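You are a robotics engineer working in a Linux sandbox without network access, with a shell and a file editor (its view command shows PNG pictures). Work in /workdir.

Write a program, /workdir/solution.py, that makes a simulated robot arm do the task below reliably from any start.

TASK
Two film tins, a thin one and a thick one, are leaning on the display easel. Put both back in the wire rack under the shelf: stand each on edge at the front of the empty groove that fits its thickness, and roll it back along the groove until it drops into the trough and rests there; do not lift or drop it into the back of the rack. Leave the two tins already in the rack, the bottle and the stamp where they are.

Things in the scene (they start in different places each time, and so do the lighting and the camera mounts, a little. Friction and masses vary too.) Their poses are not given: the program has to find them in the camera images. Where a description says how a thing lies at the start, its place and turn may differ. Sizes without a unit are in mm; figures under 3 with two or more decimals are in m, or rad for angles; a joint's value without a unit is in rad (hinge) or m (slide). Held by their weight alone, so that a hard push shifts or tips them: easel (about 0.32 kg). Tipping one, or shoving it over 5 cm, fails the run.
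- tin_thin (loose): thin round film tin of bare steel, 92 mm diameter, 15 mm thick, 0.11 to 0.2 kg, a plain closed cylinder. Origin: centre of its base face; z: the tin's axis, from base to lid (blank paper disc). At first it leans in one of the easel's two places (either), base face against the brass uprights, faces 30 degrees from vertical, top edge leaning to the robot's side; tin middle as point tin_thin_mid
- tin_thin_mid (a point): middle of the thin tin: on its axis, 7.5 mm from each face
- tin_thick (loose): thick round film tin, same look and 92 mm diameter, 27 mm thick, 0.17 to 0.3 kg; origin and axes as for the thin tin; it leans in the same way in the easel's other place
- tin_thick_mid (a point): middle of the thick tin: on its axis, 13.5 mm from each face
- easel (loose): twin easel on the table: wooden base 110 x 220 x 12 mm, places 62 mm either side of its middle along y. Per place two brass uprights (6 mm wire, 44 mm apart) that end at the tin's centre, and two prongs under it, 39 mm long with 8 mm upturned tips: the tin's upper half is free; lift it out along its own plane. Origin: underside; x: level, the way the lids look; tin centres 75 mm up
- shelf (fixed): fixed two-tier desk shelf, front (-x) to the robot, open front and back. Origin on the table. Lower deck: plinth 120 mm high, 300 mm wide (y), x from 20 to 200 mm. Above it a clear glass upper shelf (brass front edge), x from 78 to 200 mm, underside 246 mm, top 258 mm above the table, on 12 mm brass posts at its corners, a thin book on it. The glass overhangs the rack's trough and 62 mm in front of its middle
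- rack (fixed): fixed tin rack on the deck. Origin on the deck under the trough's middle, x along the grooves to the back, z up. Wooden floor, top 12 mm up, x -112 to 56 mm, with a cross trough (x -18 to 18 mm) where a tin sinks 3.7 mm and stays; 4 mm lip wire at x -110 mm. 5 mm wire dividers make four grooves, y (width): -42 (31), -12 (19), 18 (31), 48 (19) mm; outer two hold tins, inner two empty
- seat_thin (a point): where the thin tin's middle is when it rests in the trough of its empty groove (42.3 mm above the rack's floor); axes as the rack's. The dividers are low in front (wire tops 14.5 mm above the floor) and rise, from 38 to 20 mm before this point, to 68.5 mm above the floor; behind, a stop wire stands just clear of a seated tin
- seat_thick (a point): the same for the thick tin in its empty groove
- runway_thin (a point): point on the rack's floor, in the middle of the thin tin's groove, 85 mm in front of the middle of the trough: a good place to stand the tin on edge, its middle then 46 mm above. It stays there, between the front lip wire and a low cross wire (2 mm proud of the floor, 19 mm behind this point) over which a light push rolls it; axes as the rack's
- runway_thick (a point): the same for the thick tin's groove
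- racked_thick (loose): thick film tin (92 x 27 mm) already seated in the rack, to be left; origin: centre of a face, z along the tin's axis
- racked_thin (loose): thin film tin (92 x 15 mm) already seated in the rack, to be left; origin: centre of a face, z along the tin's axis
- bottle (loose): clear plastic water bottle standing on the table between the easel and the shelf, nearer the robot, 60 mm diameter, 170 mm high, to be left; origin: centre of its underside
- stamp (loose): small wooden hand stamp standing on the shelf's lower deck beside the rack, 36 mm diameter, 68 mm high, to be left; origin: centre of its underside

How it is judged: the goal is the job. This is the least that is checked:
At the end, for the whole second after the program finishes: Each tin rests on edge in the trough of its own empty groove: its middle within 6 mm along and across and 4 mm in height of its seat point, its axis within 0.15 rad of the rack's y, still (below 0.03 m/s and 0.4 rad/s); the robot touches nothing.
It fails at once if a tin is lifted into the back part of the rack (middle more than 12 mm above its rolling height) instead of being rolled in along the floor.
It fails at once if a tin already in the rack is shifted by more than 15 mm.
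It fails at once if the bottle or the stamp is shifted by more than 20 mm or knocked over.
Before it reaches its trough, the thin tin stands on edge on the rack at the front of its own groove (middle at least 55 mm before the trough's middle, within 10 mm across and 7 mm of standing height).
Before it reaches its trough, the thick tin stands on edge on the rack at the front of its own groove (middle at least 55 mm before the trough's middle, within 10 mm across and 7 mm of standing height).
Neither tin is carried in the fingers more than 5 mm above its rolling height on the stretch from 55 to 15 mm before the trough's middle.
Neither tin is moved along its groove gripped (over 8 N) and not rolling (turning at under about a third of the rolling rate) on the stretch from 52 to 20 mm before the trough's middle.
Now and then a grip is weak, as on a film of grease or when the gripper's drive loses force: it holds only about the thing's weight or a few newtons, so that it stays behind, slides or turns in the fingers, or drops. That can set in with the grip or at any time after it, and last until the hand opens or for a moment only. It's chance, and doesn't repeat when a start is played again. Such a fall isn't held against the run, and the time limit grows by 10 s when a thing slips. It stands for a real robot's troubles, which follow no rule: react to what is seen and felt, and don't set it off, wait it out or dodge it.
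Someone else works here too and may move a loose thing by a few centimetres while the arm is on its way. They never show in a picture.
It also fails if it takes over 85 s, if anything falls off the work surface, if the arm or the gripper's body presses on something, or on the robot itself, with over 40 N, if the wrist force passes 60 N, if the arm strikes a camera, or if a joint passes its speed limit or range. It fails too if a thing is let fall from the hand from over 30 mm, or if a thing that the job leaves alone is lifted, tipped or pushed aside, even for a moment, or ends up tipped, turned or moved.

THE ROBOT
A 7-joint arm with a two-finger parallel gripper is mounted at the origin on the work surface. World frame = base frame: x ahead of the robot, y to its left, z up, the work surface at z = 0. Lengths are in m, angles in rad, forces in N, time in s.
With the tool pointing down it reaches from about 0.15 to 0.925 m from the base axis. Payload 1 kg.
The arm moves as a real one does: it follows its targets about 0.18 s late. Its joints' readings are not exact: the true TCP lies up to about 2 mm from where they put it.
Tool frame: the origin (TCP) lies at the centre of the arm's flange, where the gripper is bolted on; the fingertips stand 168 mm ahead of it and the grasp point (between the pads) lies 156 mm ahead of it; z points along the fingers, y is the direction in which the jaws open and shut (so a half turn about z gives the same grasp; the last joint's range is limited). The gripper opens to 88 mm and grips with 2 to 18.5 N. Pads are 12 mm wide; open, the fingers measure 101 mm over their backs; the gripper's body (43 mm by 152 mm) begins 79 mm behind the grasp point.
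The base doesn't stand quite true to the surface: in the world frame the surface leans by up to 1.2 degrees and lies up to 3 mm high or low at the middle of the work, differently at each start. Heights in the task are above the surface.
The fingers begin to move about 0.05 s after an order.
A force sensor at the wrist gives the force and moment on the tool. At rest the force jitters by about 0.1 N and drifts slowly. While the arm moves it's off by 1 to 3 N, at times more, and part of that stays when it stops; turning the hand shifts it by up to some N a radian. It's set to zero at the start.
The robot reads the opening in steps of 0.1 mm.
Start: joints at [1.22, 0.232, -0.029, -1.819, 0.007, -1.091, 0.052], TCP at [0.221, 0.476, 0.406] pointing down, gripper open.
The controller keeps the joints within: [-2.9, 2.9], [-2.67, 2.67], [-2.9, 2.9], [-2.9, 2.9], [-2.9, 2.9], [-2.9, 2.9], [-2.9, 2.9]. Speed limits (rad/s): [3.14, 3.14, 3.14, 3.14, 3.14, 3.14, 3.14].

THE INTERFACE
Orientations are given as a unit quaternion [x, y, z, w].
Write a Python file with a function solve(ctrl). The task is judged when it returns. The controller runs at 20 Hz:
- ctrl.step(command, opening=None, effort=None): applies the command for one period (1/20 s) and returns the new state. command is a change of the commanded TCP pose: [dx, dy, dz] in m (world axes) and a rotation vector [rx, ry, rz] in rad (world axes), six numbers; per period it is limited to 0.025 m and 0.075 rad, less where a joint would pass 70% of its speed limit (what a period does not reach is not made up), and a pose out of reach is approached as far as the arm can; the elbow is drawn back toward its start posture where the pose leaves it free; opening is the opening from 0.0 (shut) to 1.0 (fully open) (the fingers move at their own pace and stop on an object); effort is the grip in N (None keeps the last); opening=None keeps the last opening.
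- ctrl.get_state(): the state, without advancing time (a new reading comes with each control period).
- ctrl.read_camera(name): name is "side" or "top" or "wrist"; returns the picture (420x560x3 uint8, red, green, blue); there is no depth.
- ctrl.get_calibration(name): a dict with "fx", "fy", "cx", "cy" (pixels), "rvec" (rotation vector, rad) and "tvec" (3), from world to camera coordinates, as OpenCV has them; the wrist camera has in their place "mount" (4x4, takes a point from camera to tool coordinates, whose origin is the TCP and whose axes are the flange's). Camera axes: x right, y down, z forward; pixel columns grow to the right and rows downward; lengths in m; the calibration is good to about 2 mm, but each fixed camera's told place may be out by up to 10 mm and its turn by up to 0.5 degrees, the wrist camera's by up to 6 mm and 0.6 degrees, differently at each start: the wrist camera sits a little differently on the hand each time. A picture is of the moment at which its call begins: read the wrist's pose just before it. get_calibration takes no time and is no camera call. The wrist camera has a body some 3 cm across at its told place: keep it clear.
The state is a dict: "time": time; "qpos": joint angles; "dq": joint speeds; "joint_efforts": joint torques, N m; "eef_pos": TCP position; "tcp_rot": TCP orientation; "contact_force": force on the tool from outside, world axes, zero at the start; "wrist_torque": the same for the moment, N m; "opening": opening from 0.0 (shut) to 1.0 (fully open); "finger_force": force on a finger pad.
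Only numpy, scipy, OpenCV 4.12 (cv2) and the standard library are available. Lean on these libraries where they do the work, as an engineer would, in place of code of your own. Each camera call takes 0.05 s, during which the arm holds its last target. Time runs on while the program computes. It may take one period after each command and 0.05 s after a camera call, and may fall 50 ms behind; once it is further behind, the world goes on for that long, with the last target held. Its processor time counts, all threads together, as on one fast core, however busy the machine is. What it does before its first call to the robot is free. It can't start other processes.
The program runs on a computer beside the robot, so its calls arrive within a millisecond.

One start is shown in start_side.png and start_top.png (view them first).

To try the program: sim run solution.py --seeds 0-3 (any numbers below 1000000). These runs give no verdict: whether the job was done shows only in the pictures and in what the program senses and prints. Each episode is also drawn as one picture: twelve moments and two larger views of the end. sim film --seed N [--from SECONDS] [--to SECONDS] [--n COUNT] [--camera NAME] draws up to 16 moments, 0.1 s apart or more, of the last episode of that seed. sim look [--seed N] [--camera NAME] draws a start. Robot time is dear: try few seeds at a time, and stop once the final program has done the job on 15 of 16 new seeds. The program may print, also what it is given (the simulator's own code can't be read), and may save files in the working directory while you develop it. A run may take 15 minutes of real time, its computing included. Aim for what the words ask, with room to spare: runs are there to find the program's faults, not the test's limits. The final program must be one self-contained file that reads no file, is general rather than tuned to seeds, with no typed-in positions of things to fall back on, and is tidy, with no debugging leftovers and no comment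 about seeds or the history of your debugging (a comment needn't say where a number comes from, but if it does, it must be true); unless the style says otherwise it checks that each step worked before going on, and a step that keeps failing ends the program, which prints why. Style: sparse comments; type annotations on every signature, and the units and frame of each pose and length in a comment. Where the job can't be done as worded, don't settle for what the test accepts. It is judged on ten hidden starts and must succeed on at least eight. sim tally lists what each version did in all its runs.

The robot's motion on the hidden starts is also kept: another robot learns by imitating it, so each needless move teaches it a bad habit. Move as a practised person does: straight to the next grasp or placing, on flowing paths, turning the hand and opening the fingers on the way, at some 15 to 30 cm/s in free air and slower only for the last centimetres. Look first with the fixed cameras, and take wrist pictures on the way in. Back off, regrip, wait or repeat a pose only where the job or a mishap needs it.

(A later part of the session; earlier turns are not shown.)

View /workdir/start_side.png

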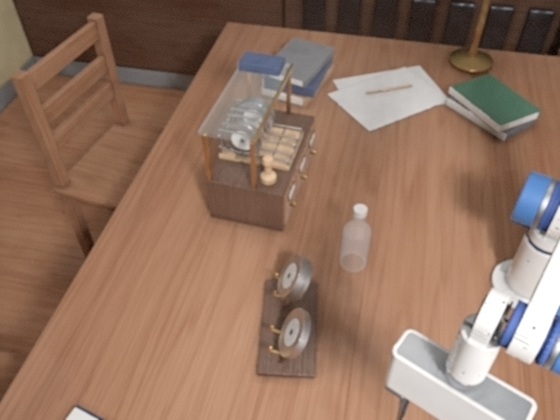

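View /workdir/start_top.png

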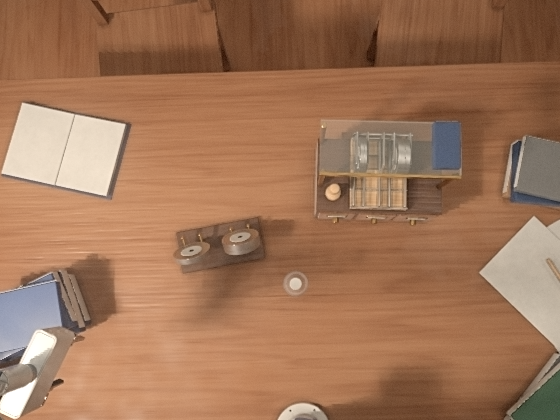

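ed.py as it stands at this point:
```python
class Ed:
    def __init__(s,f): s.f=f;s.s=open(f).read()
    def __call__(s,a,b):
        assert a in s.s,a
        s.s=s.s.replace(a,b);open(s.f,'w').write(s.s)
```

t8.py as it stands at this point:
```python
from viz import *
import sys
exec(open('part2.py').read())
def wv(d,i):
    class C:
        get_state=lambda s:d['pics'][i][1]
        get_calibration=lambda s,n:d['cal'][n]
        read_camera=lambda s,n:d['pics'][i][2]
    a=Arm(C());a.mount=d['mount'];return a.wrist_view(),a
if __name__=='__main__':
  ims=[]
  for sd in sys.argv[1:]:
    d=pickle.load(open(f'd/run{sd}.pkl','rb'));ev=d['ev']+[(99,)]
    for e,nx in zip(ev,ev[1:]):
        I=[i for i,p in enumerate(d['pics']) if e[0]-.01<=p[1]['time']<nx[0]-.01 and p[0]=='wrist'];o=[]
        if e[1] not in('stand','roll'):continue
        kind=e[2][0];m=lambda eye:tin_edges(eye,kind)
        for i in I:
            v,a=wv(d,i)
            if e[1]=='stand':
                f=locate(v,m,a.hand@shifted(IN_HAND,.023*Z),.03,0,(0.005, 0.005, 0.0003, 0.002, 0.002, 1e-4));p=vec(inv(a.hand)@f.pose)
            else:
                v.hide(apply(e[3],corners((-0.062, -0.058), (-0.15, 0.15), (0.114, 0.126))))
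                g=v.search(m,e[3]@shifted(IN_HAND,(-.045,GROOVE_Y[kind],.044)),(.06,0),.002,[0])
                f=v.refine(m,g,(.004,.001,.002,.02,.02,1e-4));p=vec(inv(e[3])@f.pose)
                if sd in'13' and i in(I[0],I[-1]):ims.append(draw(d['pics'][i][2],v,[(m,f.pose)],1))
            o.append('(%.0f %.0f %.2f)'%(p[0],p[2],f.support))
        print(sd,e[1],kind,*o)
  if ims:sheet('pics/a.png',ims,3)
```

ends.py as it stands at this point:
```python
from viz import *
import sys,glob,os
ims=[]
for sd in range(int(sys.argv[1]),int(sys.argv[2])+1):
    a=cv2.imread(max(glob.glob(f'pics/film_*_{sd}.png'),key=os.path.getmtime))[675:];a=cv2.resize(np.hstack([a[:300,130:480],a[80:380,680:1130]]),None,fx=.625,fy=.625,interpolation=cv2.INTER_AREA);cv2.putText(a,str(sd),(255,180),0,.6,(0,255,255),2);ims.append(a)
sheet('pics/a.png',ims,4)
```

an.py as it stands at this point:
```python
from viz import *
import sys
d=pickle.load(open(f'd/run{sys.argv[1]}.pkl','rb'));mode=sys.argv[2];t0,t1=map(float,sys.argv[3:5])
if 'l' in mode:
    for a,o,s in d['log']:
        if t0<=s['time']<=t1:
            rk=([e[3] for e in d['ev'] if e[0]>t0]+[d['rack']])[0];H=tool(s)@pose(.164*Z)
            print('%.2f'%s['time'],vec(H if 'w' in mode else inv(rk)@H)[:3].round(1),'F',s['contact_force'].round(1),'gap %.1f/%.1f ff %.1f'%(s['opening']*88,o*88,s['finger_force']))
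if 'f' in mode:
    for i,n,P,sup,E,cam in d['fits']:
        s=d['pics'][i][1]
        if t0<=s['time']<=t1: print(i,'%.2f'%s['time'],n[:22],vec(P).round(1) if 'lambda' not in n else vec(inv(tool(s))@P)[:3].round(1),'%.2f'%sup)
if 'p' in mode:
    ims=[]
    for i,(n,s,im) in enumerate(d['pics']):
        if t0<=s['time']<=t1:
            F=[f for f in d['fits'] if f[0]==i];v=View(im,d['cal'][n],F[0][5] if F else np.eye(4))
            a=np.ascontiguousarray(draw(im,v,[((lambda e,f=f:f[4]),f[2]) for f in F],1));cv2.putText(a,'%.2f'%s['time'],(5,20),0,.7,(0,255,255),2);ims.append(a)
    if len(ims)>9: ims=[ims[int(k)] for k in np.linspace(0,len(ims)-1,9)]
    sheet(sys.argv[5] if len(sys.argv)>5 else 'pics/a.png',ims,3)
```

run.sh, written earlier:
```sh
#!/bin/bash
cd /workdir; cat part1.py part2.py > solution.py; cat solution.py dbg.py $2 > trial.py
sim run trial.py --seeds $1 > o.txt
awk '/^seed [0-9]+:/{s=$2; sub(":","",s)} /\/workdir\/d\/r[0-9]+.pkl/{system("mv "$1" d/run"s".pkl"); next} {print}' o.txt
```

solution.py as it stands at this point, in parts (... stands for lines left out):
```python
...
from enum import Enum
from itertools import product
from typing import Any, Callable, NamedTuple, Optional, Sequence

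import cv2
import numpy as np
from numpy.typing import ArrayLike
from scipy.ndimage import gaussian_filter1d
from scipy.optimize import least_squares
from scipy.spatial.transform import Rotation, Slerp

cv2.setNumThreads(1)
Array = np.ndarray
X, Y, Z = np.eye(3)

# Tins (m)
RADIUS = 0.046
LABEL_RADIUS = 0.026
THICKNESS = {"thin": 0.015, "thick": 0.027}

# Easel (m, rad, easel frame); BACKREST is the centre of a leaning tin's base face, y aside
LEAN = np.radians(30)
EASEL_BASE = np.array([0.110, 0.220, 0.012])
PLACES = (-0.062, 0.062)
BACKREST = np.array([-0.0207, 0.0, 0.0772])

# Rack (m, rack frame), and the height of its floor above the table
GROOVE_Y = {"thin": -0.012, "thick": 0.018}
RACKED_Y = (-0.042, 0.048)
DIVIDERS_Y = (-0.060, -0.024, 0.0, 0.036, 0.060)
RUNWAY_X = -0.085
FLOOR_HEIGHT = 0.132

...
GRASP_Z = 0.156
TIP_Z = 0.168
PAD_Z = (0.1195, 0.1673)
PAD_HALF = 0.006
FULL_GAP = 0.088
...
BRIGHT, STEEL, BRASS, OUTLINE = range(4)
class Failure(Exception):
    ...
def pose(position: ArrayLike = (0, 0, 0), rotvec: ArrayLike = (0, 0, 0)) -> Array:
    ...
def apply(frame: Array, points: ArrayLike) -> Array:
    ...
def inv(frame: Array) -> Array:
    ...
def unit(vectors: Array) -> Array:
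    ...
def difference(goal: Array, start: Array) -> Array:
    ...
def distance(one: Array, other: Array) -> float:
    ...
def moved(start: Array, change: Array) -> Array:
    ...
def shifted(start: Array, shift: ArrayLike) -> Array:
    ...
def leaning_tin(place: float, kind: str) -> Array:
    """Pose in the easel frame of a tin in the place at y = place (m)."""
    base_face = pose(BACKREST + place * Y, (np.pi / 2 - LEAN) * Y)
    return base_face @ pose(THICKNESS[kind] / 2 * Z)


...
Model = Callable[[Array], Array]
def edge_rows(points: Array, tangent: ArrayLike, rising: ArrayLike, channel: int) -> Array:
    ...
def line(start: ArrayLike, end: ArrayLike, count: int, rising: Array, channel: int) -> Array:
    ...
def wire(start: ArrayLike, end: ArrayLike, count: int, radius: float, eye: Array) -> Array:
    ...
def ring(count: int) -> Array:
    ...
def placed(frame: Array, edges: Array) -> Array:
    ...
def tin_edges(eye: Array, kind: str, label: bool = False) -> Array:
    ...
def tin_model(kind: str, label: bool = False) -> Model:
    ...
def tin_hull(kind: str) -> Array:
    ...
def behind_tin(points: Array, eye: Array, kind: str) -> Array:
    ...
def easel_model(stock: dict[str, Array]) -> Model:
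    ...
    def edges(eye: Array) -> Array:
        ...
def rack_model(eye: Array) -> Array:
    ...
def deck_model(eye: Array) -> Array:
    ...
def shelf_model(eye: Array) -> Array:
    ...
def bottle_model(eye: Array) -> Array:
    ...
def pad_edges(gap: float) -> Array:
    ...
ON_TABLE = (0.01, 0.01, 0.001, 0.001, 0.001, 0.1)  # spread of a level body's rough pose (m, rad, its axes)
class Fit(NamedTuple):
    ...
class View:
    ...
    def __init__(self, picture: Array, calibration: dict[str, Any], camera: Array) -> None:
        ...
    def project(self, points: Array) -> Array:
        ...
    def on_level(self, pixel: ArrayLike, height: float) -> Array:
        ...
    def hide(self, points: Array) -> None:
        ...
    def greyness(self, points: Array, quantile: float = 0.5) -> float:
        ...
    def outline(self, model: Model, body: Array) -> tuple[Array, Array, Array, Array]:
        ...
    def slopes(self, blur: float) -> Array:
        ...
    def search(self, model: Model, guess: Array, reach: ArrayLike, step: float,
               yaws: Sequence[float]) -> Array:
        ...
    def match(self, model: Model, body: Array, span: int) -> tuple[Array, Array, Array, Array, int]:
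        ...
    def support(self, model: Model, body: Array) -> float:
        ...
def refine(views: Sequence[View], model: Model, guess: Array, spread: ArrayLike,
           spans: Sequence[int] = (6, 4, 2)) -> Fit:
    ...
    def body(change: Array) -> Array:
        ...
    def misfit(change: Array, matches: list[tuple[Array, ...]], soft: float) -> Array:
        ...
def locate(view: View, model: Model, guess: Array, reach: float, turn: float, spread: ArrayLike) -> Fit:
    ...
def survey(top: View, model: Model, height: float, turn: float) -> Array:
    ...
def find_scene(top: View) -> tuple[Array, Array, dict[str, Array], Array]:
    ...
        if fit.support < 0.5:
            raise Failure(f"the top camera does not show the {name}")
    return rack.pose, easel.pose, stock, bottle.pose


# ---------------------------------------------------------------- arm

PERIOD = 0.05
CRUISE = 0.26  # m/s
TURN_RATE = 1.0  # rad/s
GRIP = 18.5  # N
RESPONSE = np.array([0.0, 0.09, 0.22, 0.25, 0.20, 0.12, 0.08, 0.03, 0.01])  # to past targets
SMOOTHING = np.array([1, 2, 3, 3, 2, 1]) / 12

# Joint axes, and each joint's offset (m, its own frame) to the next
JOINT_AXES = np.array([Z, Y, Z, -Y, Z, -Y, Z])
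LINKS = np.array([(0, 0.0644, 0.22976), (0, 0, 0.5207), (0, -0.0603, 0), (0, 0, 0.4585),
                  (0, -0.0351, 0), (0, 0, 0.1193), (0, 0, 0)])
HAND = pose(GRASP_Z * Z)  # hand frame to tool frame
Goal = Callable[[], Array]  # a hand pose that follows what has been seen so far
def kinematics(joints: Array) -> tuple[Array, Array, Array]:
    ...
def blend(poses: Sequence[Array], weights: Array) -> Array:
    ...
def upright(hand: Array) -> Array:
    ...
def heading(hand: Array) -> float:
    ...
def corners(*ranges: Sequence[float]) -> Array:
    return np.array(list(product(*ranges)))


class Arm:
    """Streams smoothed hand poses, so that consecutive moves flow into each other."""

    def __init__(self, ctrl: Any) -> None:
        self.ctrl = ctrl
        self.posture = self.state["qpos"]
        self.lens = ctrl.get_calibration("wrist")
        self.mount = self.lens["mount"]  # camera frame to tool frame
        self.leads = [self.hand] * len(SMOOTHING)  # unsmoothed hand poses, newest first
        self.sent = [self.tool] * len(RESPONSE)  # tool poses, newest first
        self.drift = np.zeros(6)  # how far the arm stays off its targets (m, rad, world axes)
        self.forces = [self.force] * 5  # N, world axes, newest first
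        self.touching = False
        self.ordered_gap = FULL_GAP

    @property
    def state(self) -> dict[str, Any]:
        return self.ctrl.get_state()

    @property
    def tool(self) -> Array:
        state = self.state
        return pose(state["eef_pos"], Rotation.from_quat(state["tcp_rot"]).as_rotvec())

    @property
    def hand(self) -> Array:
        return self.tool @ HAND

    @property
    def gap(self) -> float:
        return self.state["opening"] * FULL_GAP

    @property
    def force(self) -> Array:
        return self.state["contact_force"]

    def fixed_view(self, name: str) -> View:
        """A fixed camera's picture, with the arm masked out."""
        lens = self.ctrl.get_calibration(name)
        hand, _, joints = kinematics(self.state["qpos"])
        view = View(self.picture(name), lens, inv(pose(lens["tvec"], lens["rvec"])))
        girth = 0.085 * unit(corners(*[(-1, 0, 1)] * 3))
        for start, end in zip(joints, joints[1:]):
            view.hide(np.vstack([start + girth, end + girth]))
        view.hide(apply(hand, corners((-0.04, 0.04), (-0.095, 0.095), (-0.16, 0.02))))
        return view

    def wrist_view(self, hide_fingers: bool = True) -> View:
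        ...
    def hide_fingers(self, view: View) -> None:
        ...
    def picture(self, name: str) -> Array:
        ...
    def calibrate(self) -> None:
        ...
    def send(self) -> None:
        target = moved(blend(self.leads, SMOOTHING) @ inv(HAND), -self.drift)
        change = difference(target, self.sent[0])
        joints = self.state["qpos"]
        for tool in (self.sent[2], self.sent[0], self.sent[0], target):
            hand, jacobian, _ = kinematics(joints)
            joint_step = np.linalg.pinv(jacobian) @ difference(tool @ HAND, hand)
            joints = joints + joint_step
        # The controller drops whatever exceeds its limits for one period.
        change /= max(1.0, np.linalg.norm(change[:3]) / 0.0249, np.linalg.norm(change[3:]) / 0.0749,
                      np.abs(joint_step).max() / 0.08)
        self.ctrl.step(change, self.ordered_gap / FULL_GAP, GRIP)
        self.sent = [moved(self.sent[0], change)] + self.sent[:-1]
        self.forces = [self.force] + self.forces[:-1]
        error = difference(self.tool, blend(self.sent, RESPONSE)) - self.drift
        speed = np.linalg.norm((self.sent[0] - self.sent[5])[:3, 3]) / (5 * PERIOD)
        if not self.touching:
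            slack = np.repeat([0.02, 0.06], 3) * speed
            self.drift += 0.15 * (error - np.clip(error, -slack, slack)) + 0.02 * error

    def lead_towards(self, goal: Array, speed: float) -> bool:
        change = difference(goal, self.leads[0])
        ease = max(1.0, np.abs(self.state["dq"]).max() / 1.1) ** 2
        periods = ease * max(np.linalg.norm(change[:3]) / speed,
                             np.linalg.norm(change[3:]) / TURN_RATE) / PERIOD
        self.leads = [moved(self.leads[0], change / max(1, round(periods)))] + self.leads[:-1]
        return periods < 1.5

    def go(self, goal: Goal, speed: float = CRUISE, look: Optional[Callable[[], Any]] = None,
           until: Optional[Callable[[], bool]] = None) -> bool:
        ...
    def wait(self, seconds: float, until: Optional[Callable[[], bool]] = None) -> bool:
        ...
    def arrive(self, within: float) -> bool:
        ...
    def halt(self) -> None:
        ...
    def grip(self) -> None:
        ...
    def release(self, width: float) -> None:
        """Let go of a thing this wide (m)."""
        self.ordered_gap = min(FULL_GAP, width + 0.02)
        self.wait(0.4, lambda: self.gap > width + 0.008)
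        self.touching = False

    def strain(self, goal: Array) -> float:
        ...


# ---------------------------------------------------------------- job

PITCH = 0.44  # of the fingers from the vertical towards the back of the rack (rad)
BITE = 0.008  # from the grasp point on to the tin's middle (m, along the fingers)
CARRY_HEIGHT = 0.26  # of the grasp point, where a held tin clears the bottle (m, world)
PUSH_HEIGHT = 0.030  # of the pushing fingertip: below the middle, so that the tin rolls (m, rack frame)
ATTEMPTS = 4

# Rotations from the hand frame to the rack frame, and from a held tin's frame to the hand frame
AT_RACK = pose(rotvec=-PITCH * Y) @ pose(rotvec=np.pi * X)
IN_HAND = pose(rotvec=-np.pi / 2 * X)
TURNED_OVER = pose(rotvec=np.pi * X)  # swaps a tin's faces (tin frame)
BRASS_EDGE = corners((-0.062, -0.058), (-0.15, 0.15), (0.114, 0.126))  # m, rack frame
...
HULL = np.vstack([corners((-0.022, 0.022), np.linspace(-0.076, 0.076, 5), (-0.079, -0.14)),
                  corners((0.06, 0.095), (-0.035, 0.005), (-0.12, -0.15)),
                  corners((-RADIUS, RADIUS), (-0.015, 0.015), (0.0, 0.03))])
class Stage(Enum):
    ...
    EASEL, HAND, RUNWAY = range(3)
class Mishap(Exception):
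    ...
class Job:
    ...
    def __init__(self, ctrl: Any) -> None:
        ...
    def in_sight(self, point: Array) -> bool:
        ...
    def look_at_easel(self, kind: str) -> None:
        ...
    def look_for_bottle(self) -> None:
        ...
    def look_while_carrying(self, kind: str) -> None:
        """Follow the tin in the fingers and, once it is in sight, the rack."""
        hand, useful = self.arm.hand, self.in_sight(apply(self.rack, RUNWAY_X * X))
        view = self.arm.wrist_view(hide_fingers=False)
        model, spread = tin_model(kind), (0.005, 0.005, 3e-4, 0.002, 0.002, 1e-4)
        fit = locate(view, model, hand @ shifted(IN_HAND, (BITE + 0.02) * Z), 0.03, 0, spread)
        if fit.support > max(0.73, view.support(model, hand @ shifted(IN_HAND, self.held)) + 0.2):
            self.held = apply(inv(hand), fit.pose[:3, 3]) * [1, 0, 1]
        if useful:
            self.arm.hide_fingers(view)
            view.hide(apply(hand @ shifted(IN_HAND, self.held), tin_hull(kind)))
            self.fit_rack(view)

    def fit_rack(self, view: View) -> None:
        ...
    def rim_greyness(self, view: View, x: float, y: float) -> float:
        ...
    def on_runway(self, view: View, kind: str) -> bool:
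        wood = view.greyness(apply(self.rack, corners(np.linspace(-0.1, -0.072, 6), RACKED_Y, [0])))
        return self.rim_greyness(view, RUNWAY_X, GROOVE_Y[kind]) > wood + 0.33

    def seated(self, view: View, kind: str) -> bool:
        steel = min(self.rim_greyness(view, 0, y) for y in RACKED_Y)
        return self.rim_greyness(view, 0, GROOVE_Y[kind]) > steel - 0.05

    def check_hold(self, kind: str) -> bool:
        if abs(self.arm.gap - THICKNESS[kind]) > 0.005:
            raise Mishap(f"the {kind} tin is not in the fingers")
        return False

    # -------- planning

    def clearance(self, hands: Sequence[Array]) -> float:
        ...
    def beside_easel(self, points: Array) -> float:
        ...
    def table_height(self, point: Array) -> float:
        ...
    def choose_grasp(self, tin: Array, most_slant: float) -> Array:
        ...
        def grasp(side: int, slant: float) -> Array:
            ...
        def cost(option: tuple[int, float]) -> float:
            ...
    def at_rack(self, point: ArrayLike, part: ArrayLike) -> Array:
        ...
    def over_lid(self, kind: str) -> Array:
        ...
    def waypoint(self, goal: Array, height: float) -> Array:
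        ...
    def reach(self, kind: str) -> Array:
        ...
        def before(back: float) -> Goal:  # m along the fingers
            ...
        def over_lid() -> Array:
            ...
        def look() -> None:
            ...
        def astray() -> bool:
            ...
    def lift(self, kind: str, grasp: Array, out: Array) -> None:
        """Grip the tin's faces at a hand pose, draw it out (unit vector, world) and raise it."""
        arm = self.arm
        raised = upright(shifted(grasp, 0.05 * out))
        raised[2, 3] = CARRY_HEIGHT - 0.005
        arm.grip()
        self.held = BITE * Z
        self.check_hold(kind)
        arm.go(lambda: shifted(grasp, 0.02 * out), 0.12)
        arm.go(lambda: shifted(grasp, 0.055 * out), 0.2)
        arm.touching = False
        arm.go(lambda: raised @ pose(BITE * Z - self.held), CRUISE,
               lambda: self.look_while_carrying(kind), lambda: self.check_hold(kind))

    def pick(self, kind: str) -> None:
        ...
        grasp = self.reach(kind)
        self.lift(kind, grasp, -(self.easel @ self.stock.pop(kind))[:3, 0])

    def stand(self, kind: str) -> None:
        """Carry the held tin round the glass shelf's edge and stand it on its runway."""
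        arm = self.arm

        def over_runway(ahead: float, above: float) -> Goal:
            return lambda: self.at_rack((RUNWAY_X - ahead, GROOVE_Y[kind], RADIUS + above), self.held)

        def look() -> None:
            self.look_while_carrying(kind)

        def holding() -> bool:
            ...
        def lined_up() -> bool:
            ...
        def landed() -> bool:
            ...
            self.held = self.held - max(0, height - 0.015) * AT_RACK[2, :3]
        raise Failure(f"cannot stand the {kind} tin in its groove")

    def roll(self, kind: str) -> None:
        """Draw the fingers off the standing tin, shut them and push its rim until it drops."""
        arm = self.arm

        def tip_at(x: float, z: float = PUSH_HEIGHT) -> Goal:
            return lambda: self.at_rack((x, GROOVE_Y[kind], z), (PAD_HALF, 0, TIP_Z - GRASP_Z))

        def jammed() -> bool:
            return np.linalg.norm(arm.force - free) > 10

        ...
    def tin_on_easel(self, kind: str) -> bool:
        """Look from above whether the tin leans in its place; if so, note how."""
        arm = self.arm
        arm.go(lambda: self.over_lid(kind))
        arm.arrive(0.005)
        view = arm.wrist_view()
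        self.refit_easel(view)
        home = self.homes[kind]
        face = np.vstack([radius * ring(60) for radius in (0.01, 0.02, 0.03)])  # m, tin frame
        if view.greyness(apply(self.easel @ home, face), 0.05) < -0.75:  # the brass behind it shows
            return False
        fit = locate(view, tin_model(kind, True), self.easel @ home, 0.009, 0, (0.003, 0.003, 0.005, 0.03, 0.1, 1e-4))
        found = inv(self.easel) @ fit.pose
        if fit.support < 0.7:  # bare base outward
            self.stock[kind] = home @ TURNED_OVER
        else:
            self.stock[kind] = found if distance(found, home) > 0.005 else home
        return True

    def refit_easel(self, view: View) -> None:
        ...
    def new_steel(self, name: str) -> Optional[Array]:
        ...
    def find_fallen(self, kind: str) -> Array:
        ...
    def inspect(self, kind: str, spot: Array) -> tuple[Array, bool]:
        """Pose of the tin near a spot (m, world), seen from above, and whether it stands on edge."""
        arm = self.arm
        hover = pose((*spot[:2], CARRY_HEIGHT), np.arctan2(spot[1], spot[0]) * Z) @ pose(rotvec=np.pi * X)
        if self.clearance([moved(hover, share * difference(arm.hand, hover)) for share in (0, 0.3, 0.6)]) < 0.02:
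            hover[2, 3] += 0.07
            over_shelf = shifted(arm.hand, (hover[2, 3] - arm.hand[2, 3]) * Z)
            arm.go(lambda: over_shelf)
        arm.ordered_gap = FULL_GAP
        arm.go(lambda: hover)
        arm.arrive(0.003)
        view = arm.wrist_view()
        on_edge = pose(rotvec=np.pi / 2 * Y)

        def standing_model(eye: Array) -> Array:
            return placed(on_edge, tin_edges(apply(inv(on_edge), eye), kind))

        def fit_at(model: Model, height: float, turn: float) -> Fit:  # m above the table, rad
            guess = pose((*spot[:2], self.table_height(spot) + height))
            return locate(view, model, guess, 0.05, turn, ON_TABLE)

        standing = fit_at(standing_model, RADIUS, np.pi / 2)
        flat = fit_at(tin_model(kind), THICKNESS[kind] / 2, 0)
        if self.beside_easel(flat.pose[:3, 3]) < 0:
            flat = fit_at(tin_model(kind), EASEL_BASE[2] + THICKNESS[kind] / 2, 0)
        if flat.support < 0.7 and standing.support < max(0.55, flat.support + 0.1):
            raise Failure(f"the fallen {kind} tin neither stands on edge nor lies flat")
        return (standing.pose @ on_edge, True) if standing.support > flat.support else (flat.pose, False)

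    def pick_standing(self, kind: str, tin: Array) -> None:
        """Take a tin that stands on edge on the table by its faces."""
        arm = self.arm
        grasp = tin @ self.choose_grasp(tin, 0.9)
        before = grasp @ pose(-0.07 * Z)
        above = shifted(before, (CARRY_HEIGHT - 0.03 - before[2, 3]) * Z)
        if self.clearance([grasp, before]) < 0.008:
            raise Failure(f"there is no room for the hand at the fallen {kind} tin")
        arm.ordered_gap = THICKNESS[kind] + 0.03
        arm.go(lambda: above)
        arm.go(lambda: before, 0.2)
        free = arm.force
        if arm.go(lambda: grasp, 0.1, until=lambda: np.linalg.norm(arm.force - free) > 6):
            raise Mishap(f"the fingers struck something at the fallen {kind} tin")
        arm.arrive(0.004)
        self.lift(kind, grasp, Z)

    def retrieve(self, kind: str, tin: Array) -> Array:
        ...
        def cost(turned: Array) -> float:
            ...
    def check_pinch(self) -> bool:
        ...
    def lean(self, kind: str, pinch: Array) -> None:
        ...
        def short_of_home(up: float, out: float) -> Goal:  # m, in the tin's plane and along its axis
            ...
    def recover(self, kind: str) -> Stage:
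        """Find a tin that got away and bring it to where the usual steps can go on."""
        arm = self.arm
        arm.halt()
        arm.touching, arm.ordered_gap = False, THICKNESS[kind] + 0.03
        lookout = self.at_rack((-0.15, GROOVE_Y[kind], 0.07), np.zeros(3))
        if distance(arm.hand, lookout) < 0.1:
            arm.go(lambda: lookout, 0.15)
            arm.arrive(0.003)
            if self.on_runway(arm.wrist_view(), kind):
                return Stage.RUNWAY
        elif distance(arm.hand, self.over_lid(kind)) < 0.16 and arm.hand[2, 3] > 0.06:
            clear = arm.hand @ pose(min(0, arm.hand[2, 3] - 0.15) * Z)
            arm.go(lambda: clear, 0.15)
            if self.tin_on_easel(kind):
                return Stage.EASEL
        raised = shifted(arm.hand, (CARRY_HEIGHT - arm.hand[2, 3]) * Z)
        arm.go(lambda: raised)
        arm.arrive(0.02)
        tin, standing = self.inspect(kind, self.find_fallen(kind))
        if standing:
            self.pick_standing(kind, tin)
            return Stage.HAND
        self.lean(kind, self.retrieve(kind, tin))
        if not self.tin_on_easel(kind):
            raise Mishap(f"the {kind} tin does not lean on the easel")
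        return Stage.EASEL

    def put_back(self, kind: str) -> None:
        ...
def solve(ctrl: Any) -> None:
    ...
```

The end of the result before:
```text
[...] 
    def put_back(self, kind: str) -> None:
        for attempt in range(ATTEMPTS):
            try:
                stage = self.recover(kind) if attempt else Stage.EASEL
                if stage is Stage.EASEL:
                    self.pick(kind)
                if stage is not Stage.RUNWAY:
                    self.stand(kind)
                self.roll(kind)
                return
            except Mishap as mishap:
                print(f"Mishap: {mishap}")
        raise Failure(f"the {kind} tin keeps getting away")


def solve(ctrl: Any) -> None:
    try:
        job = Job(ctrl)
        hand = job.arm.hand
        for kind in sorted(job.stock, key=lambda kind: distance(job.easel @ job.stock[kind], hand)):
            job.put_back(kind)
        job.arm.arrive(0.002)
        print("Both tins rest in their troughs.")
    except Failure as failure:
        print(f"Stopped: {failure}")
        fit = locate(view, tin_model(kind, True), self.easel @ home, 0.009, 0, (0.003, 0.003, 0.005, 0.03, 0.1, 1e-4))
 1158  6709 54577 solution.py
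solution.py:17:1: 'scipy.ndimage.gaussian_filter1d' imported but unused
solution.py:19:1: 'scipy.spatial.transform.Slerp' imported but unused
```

```bash
cd /workdir; python3 - <<'E'
from ed import Ed
e=Ed('part1.py');e("from scipy.ndimage import gaussian_filter1d\n","");e("Rotation, Slerp","Rotation")
rep=Ed('part2.py')
rep("""        fit = locate(view, tin_model(kind, True), self.easel @ home, 0.009, 0, (0.003, 0.003, 0.005, 0.03, 0.1, 1e-4))
        found = inv(self.easel) @ fit.pose
""","""        spread = (0.003, 0.003, 0.005, 0.03, 0.1, 1e-4)  # m, rad, tin axes
        fit = locate(view, tin_model(kind, True), self.easel @ home, 0.009, 0, spread)
        found = inv(self.easel) @ fit.pose  # easel frame
""")
for a,c in [("PERIOD = 0.05","s"),("        home = self.homes[kind]","easel frame"),("def over_runway(ahead: float, above: float) -> Goal:","m, rack axes"),("def tip_at(x: float, z: float = PUSH_HEIGHT) -> Goal:","m, rack frame"),
 ("girth = 0.085 * unit(corners(*[(-1, 0, 1)] * 3))","m, around a joint"),("on_edge = pose(rotvec=np.pi / 2 * Y)","tin frame to a level frame at its middle"),("slack = np.repeat([0.02, 0.06], 3) * speed","m, rad: put down to lag"),
 ("        self.touching = False\n        self.ordered_gap = FULL_GAP","m"),("def lead_towards(self, goal: Array, speed: float) -> bool:","hand pose, m/s"),("    def gap(self) -> float:","m, between the pads"),("    def force(self) -> Array:","N, world axes"),
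 ("    def tool(self) -> Array:","m, world"),("    def hand(self) -> Array:","m, world"),("before = grasp @ pose(-0.07 * Z)","m, world"),("raised = upright(shifted(grasp, 0.05 * out))","m, world"),("0.07), np.zeros(3))","m, world")]:
    rep(a+"\n",a+"  # "+c+"\n")
rep("# to past targets","# weights of past targets")
rep("        self.touching = False\n        self.ordered_gap","        self.touching = False  # contact must not be taken for drift\n        self.ordered_gap")
rep("    def check_hold(self, kind: str) -> bool:\n",'    def check_hold(self, kind: str) -> bool:\n        """Raises if the tin is gone; otherwise False, so that a move it watches goes on."""\n')
E
cat > fs.py <<'E'
_se=Job.seated
def _s(self,view,kind):
    r=_se(self,view,kind);o=[]
    for i in range(16):
        v=view if i==0 else self.arm.wrist_view()
        f=refine([v],tin_model(kind),self.rack@shifted(IN_HAND,(0,GROOVE_Y[kind],.0423)),(.004,1e-5,.002,.02,.02,1e-4),(12,5,2));o.append(apply(inv(self.rack),f.pose[:3,3])[0]*1e3)
    print(kind,np.round(o,1),(apply(inv(self.rack),f.pose[:3,3])*1e3).round(1));return r
Job.seated=_s
E
./run.sh 29-30 fs.py; python3 -m pyflakes solution.py
```

```text
seed 29: ran (28.27 s, 0.47 s of it while the program computed)
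  peaks : {'wrist_N': 5.01, 'joint_speed': 0.44}
     release [-85.7  18.2  43.7] held [-2.  0.  9.] dF [-1.1 -0.5  3.8]
    thick [ 0.2 -0.1 -0.2 -0.  -0.1  0.  -0.1 -0.1 -0.3 -0.  -0.  -0.2  0.  -0.2 -0.1 -0.1] [-0.1 16.5 42.3]
     release [-86.4 -12.2  47.2] held [-3. -0.  9.] dF [-0.8 -0.4  3.6]
    thin [ 0.1  0.2  0.2  0.3  0.2  0.2  0.1  0.1  0.1  0.   0.   0.1  0.1 -0.1  0.1  0.1] [  0.1 -11.8  42.3]
    Both tins rest in their troughs.
    [(0.57, 'pick', ['thick']), (6.22, 'stand', ['thick']), (10.22, 'roll', ['thick']), (13.92, 'pick', ['thin']), (18.82, 'stand', ['thin']), (22.82, 'roll', ['thin'])]
seed 30: ran (29.11 s, 0.66 s of it while the program computed)
  peaks : {'wrist_N': 6.97, 'joint_speed': 0.45}
     release [-85.3 -11.   42.2] held [-2. -0.  9.] dF [-1.8 -1.2  8.1]
    thin [-2.1 -2.1 -2.2 -2.  -2.2 -2.1 -2.  -2.2 -2.2 -2.1 -2.2 -2.1 -2.1 -2.1 -2.1 -2.2] [ -2.2 -10.   42.3]
     release [-84.8  18.5  40.4] held [-8.  0. 11.] dF [-2.  -0.8  8.5]
    thick [-1.4 -1.2 -1.1 -1.1 -1.3 -1.1 -1.1 -1.1 -1.2 -1.2 -1.  -1.2 -1.3 -1.1 -1.  -1.2] [-1.2 16.3 42.3]
    Both tins rest in their troughs.
    [(0.57, 'pick', ['thin']), (6.53, 'stand', ['thin']), (10.62, 'roll', ['thin']), (14.28, 'pick', ['thick']), (19.12, 'stand', ['thick']), (23.48, 'roll', ['thick'])]
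2 run
```

```bash
cd /workdir; cat > t17.py <<'E'
from t8 import *
A=[]
for sd in(14,15,16,17,19,20,21,23,24,25,26,27,28,29,30):
    d=pickle.load(open(f'd/run{sd}.pkl','rb'));ev=d['ev']
    for e,nx in zip(ev,ev[1:]):
        if e[1]!='stand' or nx[1]!='roll':continue
        m=tin_model(e[2][0]);V=[]
        for n,s,im in d['pics']:
            if e[0]-1<s['time']<nx[0] and s['finger_force']>5 and n=='wrist':
                v=View(im,d['cal']['wrist'],inv(HAND)@d['mount']);V.append((v,locate(v,m,shifted(IN_HAND,.028*Z),.03,0,(0.005, 0.005, 0.0003, 0.002, 0.002, 1e-4))))
        o=[]
        for mode in range(3):
            h=BITE*Z;worst=0
            for i,(v,f) in enumerate(V):
                p=f.pose[:3,3]*[1,0,1];W=[x[0] for x in V[max(0,i-mode):i+1]]
                new=np.mean([w.support(m,f.pose) for w in W]);old=np.mean([refine([w],m,shifted(IN_HAND,h),(.001,.001,3e-4,.002,.002,1e-4),(3,)).support if mode else w.support(m,shifted(IN_HAND,h)) for w in W])
                if f.support>.73 and new>old+(.2 if mode==0 else .12):h=p
            o.append(((h-BITE*Z)*1e3)[[0,2]].round())
        print(sd,e[2][0],*o)
E
OMP_NUM_THREADS=1 python3 t17.py
```

```text
14 thin [ 0. 34.] [ 0. 34.] [ 1. 33.]
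14 thick [0. 0.] [0. 0.] [0. 0.]
15 thick [-2.  2.] [-1.  3.] [-2.  3.]
15 thin [-5.  6.] [0. 0.] [0. 0.]
16 thin [2. 1.] [2. 1.] [2. 1.]
16 thick [0. 0.] [0. 0.] [0. 0.]
17 thin [0. 0.] [0. 0.] [0. 0.]
17 thick [0. 0.] [0. 0.] [0. 0.]
19 thick [0. 0.] [0. 0.] [0. 0.]
19 thin [-3.  9.] [-3.  9.] [0. 0.]
20 thin [1. 2.] [1. 2.] [1. 2.]
20 thick [0. 0.] [0. 0.] [0. 0.]
21 thin [-0. -4.] [-0. -4.] [-0. -4.]
21 thick [0. 0.] [0. 0.] [0. 0.]
23 thick [ 4. -1.] [0. 0.] [0. 0.]
23 thin [0. 0.] [0. 0.] [0. 0.]
24 thin [0. 0.] [0. 0.] [0. 0.]
24 thick [-1.  1.] [0. 0.] [0. 0.]
25 thin [0. 0.] [0. 0.] [0. 0.]
25 thick [ 3. -0.] [0. 0.] [-1. -1.]
26 thick [-2.  4.] [0. 0.] [0. 0.]
26 thin [0. 0.] [0. 0.] [0. 0.]
27 thin [0. 0.] [0. 0.] [0. 0.]
27 thick [0. 0.] [0. 0.] [0. 0.]
28 thin [0. 0.] [0. 0.] [0. 0.]
28 thick [0. 0.] [0. 0.] [0. 0.]
29 thick [-2.  1.] [0. 0.] [0. 0.]
29 thin [-3.  1.] [-3.  1.] [-3.  1.]
30 thin [-2.  1.] [0. 0.] [0. 0.]
30 thick [-8.  3.] [-8.  3.] [-8.  3.]
```

```bash
cd /workdir; python3 - <<'E'
from ed import Ed
Ed('part2.py')("""            self.held = apply(inv(hand), fit.pose[:3, 3]) * [1, 0, 1]
""","""            seen = apply(inv(hand), fit.pose[:3, 3]) * [1, 0, 1]  # m, hand frame
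            # Reflections in the steel can feign a small slide.
            self.held = seen if np.linalg.norm(seen - BITE * Z) > 0.01 else BITE * Z
""")
E
cat part1.py part2.py > solution.py; python3 -m pyflakes solution.py; sim run solution.py --seeds 1000-1015 | grep -v 'drawn\|printed' | sed 's/(forces.*limit)//' | paste - - - ; python3 ends.py 1000 1015
```

View /workdir/pics/a.png

```text
seed 1000: ran (24.47 s, 0.42 s of it while the program computed)	  peaks : {'wrist_N': 3.82, 'joint_speed': 0.48}	    Both tins rest in their troughs.
seed 1001: ran (26.97 s, 0.38 s of it while the program computed)	  peaks : {'wrist_N': 5.49, 'joint_speed': 0.45}	    Both tins rest in their troughs.
seed 1002: ran (24.28 s, 0.53 s of it while the program computed)	  peaks : {'wrist_N': 3.27, 'joint_speed': 0.46}	    Both tins rest in their troughs.
seed 1003: ran (26.31 s, 0.41 s of it while the program computed)	  peaks : {'wrist_N': 6.6, 'joint_speed': 0.44}	    Both tins rest in their troughs.
seed 1004: ran (25.82 s, 0.38 s of it while the program computed)	  peaks : {'wrist_N': 6.09, 'joint_speed': 0.44}	    Both tins rest in their troughs.
seed 1005: ran (30.4 s, 0.45 s of it while the program computed)	  peaks : {'wrist_N': 42.09, 'joint_speed': 0.45}	    Both tins rest in their troughs.
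seed 1006: ran (24.47 s, 0.47 s of it while the program computed)	  peaks : {'wrist_N': 3.3, 'joint_speed': 0.45}	    Both tins rest in their troughs.
seed 1007: ran (23.65 s, 0.4 s of it while the program computed)	  peaks : {'wrist_N': 5.11, 'joint_speed': 0.49}	    Both tins rest in their troughs.
seed 1008: ran (24.17 s, 0.38 s of it while the program computed)	  peaks : {'wrist_N': 3.36, 'joint_speed': 0.44}	    Both tins rest in their troughs.
seed 1009: ran (25.52 s, 0.38 s of it while the program computed)	  peaks : {'wrist_N': 6.47, 'joint_speed': 0.44}	    Both tins rest in their troughs.
seed 1010: ran (24.54 s, 0.39 s of it while the program computed)	  peaks : {'wrist_N': 4.08, 'joint_speed': 0.46}	    Both tins rest in their troughs.
seed 1011: ran (24.93 s, 0.38 s of it while the program computed)	  peaks : {'wrist_N': 4.05, 'joint_speed': 0.48}	    Both tins rest in their troughs.
seed 1012: ran (27.23 s, 0.38 s of it while the program computed)	  peaks : {'wrist_N': 7.64, 'joint_speed': 0.46}	    Both tins rest in their troughs.
seed 1013: ran (25.57 s, 0.32 s of it while the program computed)	  peaks : {'wrist_N': 6.58, 'joint_speed': 0.44}	    Both tins rest in their troughs.
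seed 1014: ran (24.54 s, 0.39 s of it while the program computed)	  peaks : {'wrist_N': 4.7, 'joint_speed': 0.48}	    Both tins rest in their troughs.
seed 1015: ran (24.09 s, 0.34 s of it while the program computed)	  peaks : {'wrist_N': 3.49, 'joint_speed': 0.48}	    Both tins rest in their troughs.
16 run
```

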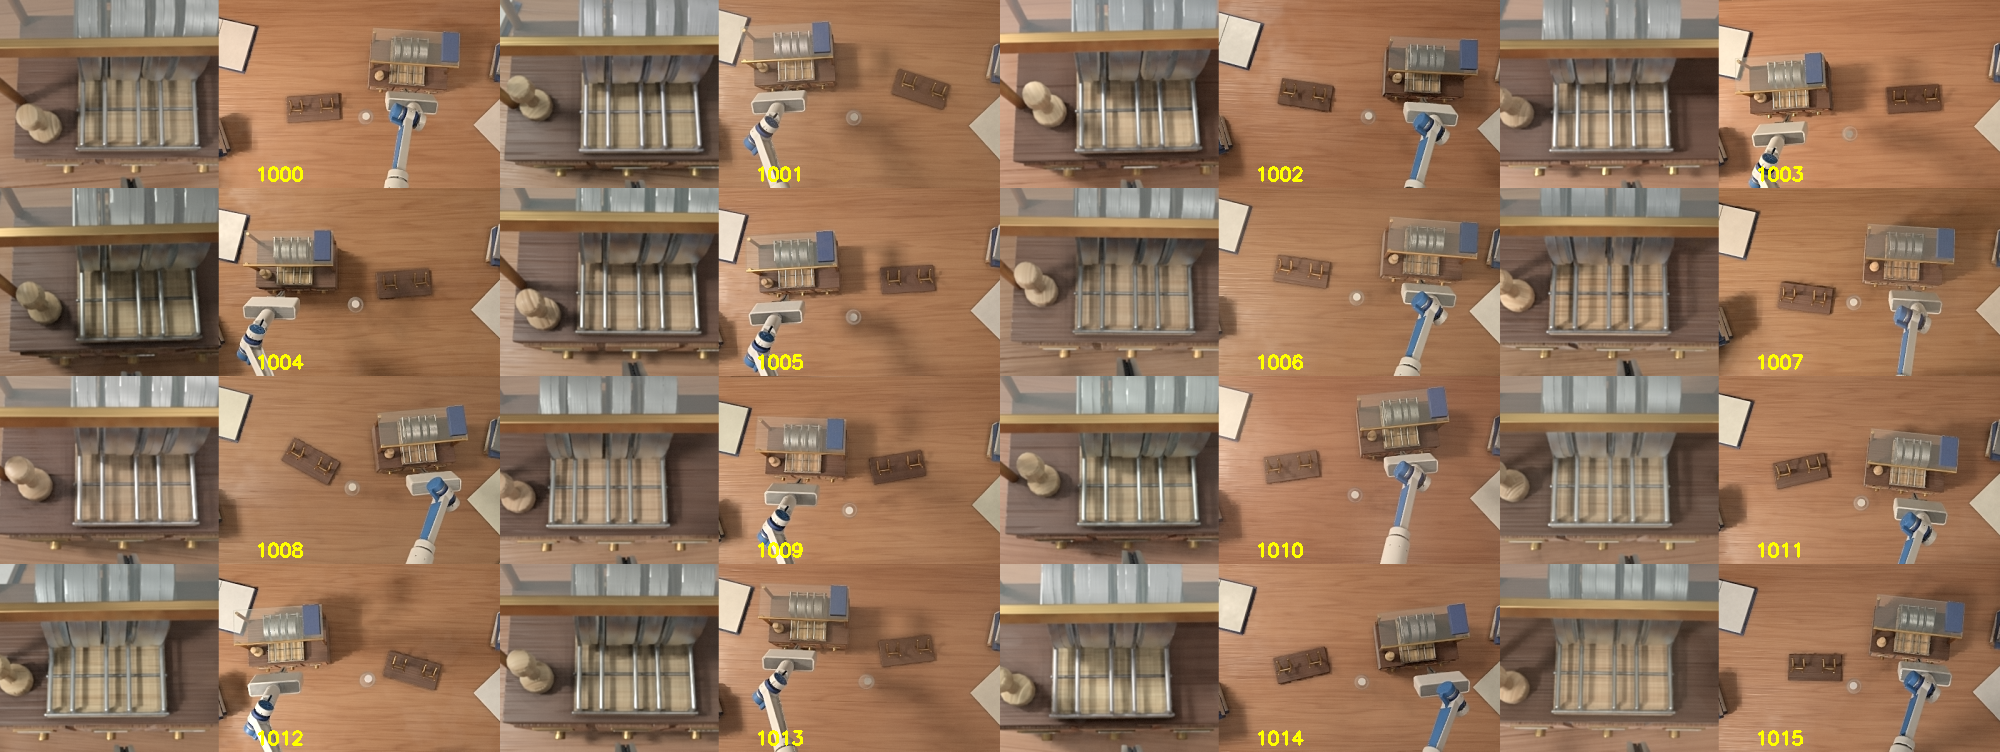

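```bash
cd /workdir; sim film --seed 1005 --from 17 --to 27 --n 16 --camera wrist | awk '{print $2}' | xargs -I{} cp {} pics/b.png; ./run.sh 1005; python3 an.py 1005 f 5 30 | grep -v 'deck\|easel'
```

View /workdir/pics/b.png

```text
seed 1005: ran (29.31 s, 0.36 s of it while the program computed)
  peaks : {'wrist_N': 41.16, 'joint_speed': 0.45}
     release [-85.4 -11.8  45. ] held [0. 0. 8.] dF [-1.4 -0.5  5.5]
     release [-85.   17.7  45.3] held [-16.   0.   6.] dF [-1.4 -0.7  7.5]
    Both tins rest in their troughs.
    [(0.46, 'pick', ['thin']), (5.96, 'stand', ['thin']), (9.81, 'roll', ['thin']), (12.71, 'pick', ['thick']), (17.31, 'stand', ['thick']), (24.41, 'roll', ['thick'])]
1 run
10 5.41 tin_model.<locals>.<la [ -4.7   0.3 166. ] 0.59
11 5.71 tin_model.<locals>.<la [ -3.    0.4 165.8] 0.54
12 6.01 tin_model.<locals>.<la [ -2.4   0.5 165.7] 0.65
13 6.31 tin_model.<locals>.<la [ -1.7   0.3 165.2] 0.74
14 6.61 tin_model.<locals>.<la [ -1.3   0.1 164.9] 0.70
15 6.91 tin_model.<locals>.<la [ -1.1   0.1 164.9] 0.72
15 6.91 rack_model [591.6 227.9 132.3   0.2   0.1  52.7] 0.80
16 7.06 tin_model.<locals>.<la [ -1.2   0.2 165.2] 0.72
16 7.06 rack_model [592.5 227.8 132.3   0.5   0.2  45.4] 0.74
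17 7.36 tin_model.<locals>.<la [-17.    0.5 206.3] 0.43
17 7.36 rack_model [595.  228.1 132.3   0.5   0.2  50.4] 0.82
18 7.66 tin_model.<locals>.<la [-15.8   0.5 202.5] 0.50
18 7.66 rack_model [596.3 226.8 132.3   0.2   0.2  43.5] 0.87
19 7.76 tin_model.<locals>.<la [ -8.1   0.3 163.6] 0.61
19 7.76 rack_model [596.4 226.3 132.3  -0.    0.2  41. ] 0.87
20 8.06 tin_model.<locals>.<la [  1.5   0.4 165.5] 0.83
20 8.06 rack_model [597.2 224.1 132.5   0.2   0.4  37.4] 0.98
21 8.16 tin_model.<locals>.<la [ -1.    0.5 167. ] 0.83
21 8.16 rack_model [597.1 223.3 132.6   0.1   0.6  35.6] 0.99
24 12.36 bottle_model [362.2   3.8  -0.2  -0.    0.   -0. ] 1.00
25 12.66 bottle_model [362.3   3.5  -0.4   0.   -0.   -0. ] 1.00
32 16.81 tin_model.<locals>.<la [-18.3   0.4 181.2] 0.59
33 17.11 tin_model.<locals>.<la [-14.2   0.4 175.7] 0.59
34 17.36 tin_model.<locals>.<la [-11.8   0.5 173.2] 0.59
35 17.66 tin_model.<locals>.<la [ -6.3   0.7 169. ] 0.83
36 17.96 tin_model.<locals>.<la [ -5.    0.5 167.8] 0.80
37 18.26 tin_model.<locals>.<la [ -3.6   0.3 167. ] 0.83
38 18.56 tin_model.<locals>.<la [ -2.5  -0.1 165.9] 0.91
39 18.71 tin_model.<locals>.<la [-27.5  -0.1 190.4] 0.57
40 19.01 tin_model.<locals>.<la [-27.7  -0.2 190.5] 0.63
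40 19.01 rack_model [595.1 227.1 132.6   0.1   0.6  41.6] 0.79
41 19.31 tin_model.<locals>.<la [-25.5  -0.4 218. ] 0.80
41 19.31 rack_model [596.1 227.8 132.6  -0.1   0.7  42.2] 0.67
42 19.41 tin_model.<locals>.<la [-25.7  -0.2 220. ] 0.76
42 19.41 rack_model [596.3 227.9 132.7  -0.1   0.7  44.6] 0.65
43 19.71 tin_model.<locals>.<la [ 23.1   0.1 220.1] 0.57
43 19.71 rack_model [597.5 224.  132.8  -0.4   0.9  38.6] 0.83
44 19.81 tin_model.<locals>.<la [ 14.6  -0.1 169.9] 0.54
44 19.81 rack_model [598.  223.  131.9  -0.7   1.1  33.8] 0.70
45 20.11 tin_model.<locals>.<la [ -2.6   0.2 167.4] 0.80
45 20.11 rack_model [597.2 222.3 132.   -1.    1.3  32.9] 1.00
46 21.41 tin_model.<locals>.<la [-14.5   0.3 164.4] 0.65
46 21.41 rack_model [596.8 222.  132.1  -1.3   1.4  31. ] 0.89
47 21.56 tin_model.<locals>.<la [-14.5   0.1 162.8] 0.79
47 21.56 rack_model [597.  222.3 131.   -1.7   1.6  35.4] 0.98
48 21.86 tin_model.<locals>.<la [-16.4   0.  161.7] 0.81
48 21.86 rack_model [596.7 222.8 131.   -1.9   1.7  39.9] 0.84
49 22.16 tin_model.<locals>.<la [-16.3   0.1 161.8] 0.84
49 22.16 rack_model [596.5 222.7 131.   -2.2   1.9  37.8] 0.98
50 22.46 tin_model.<locals>.<la [-24.7   0.  156.9] 0.67
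50 22.46 rack_model [596.7 222.3 131.1  -2.6   2.1  34.4] 1.00
51 22.76 tin_model.<locals>.<la [-32.6  -0.  199.5] 0.54
51 22.76 rack_model [596.9 222.6 131.2  -2.9   2.3  37.6] 0.97
```

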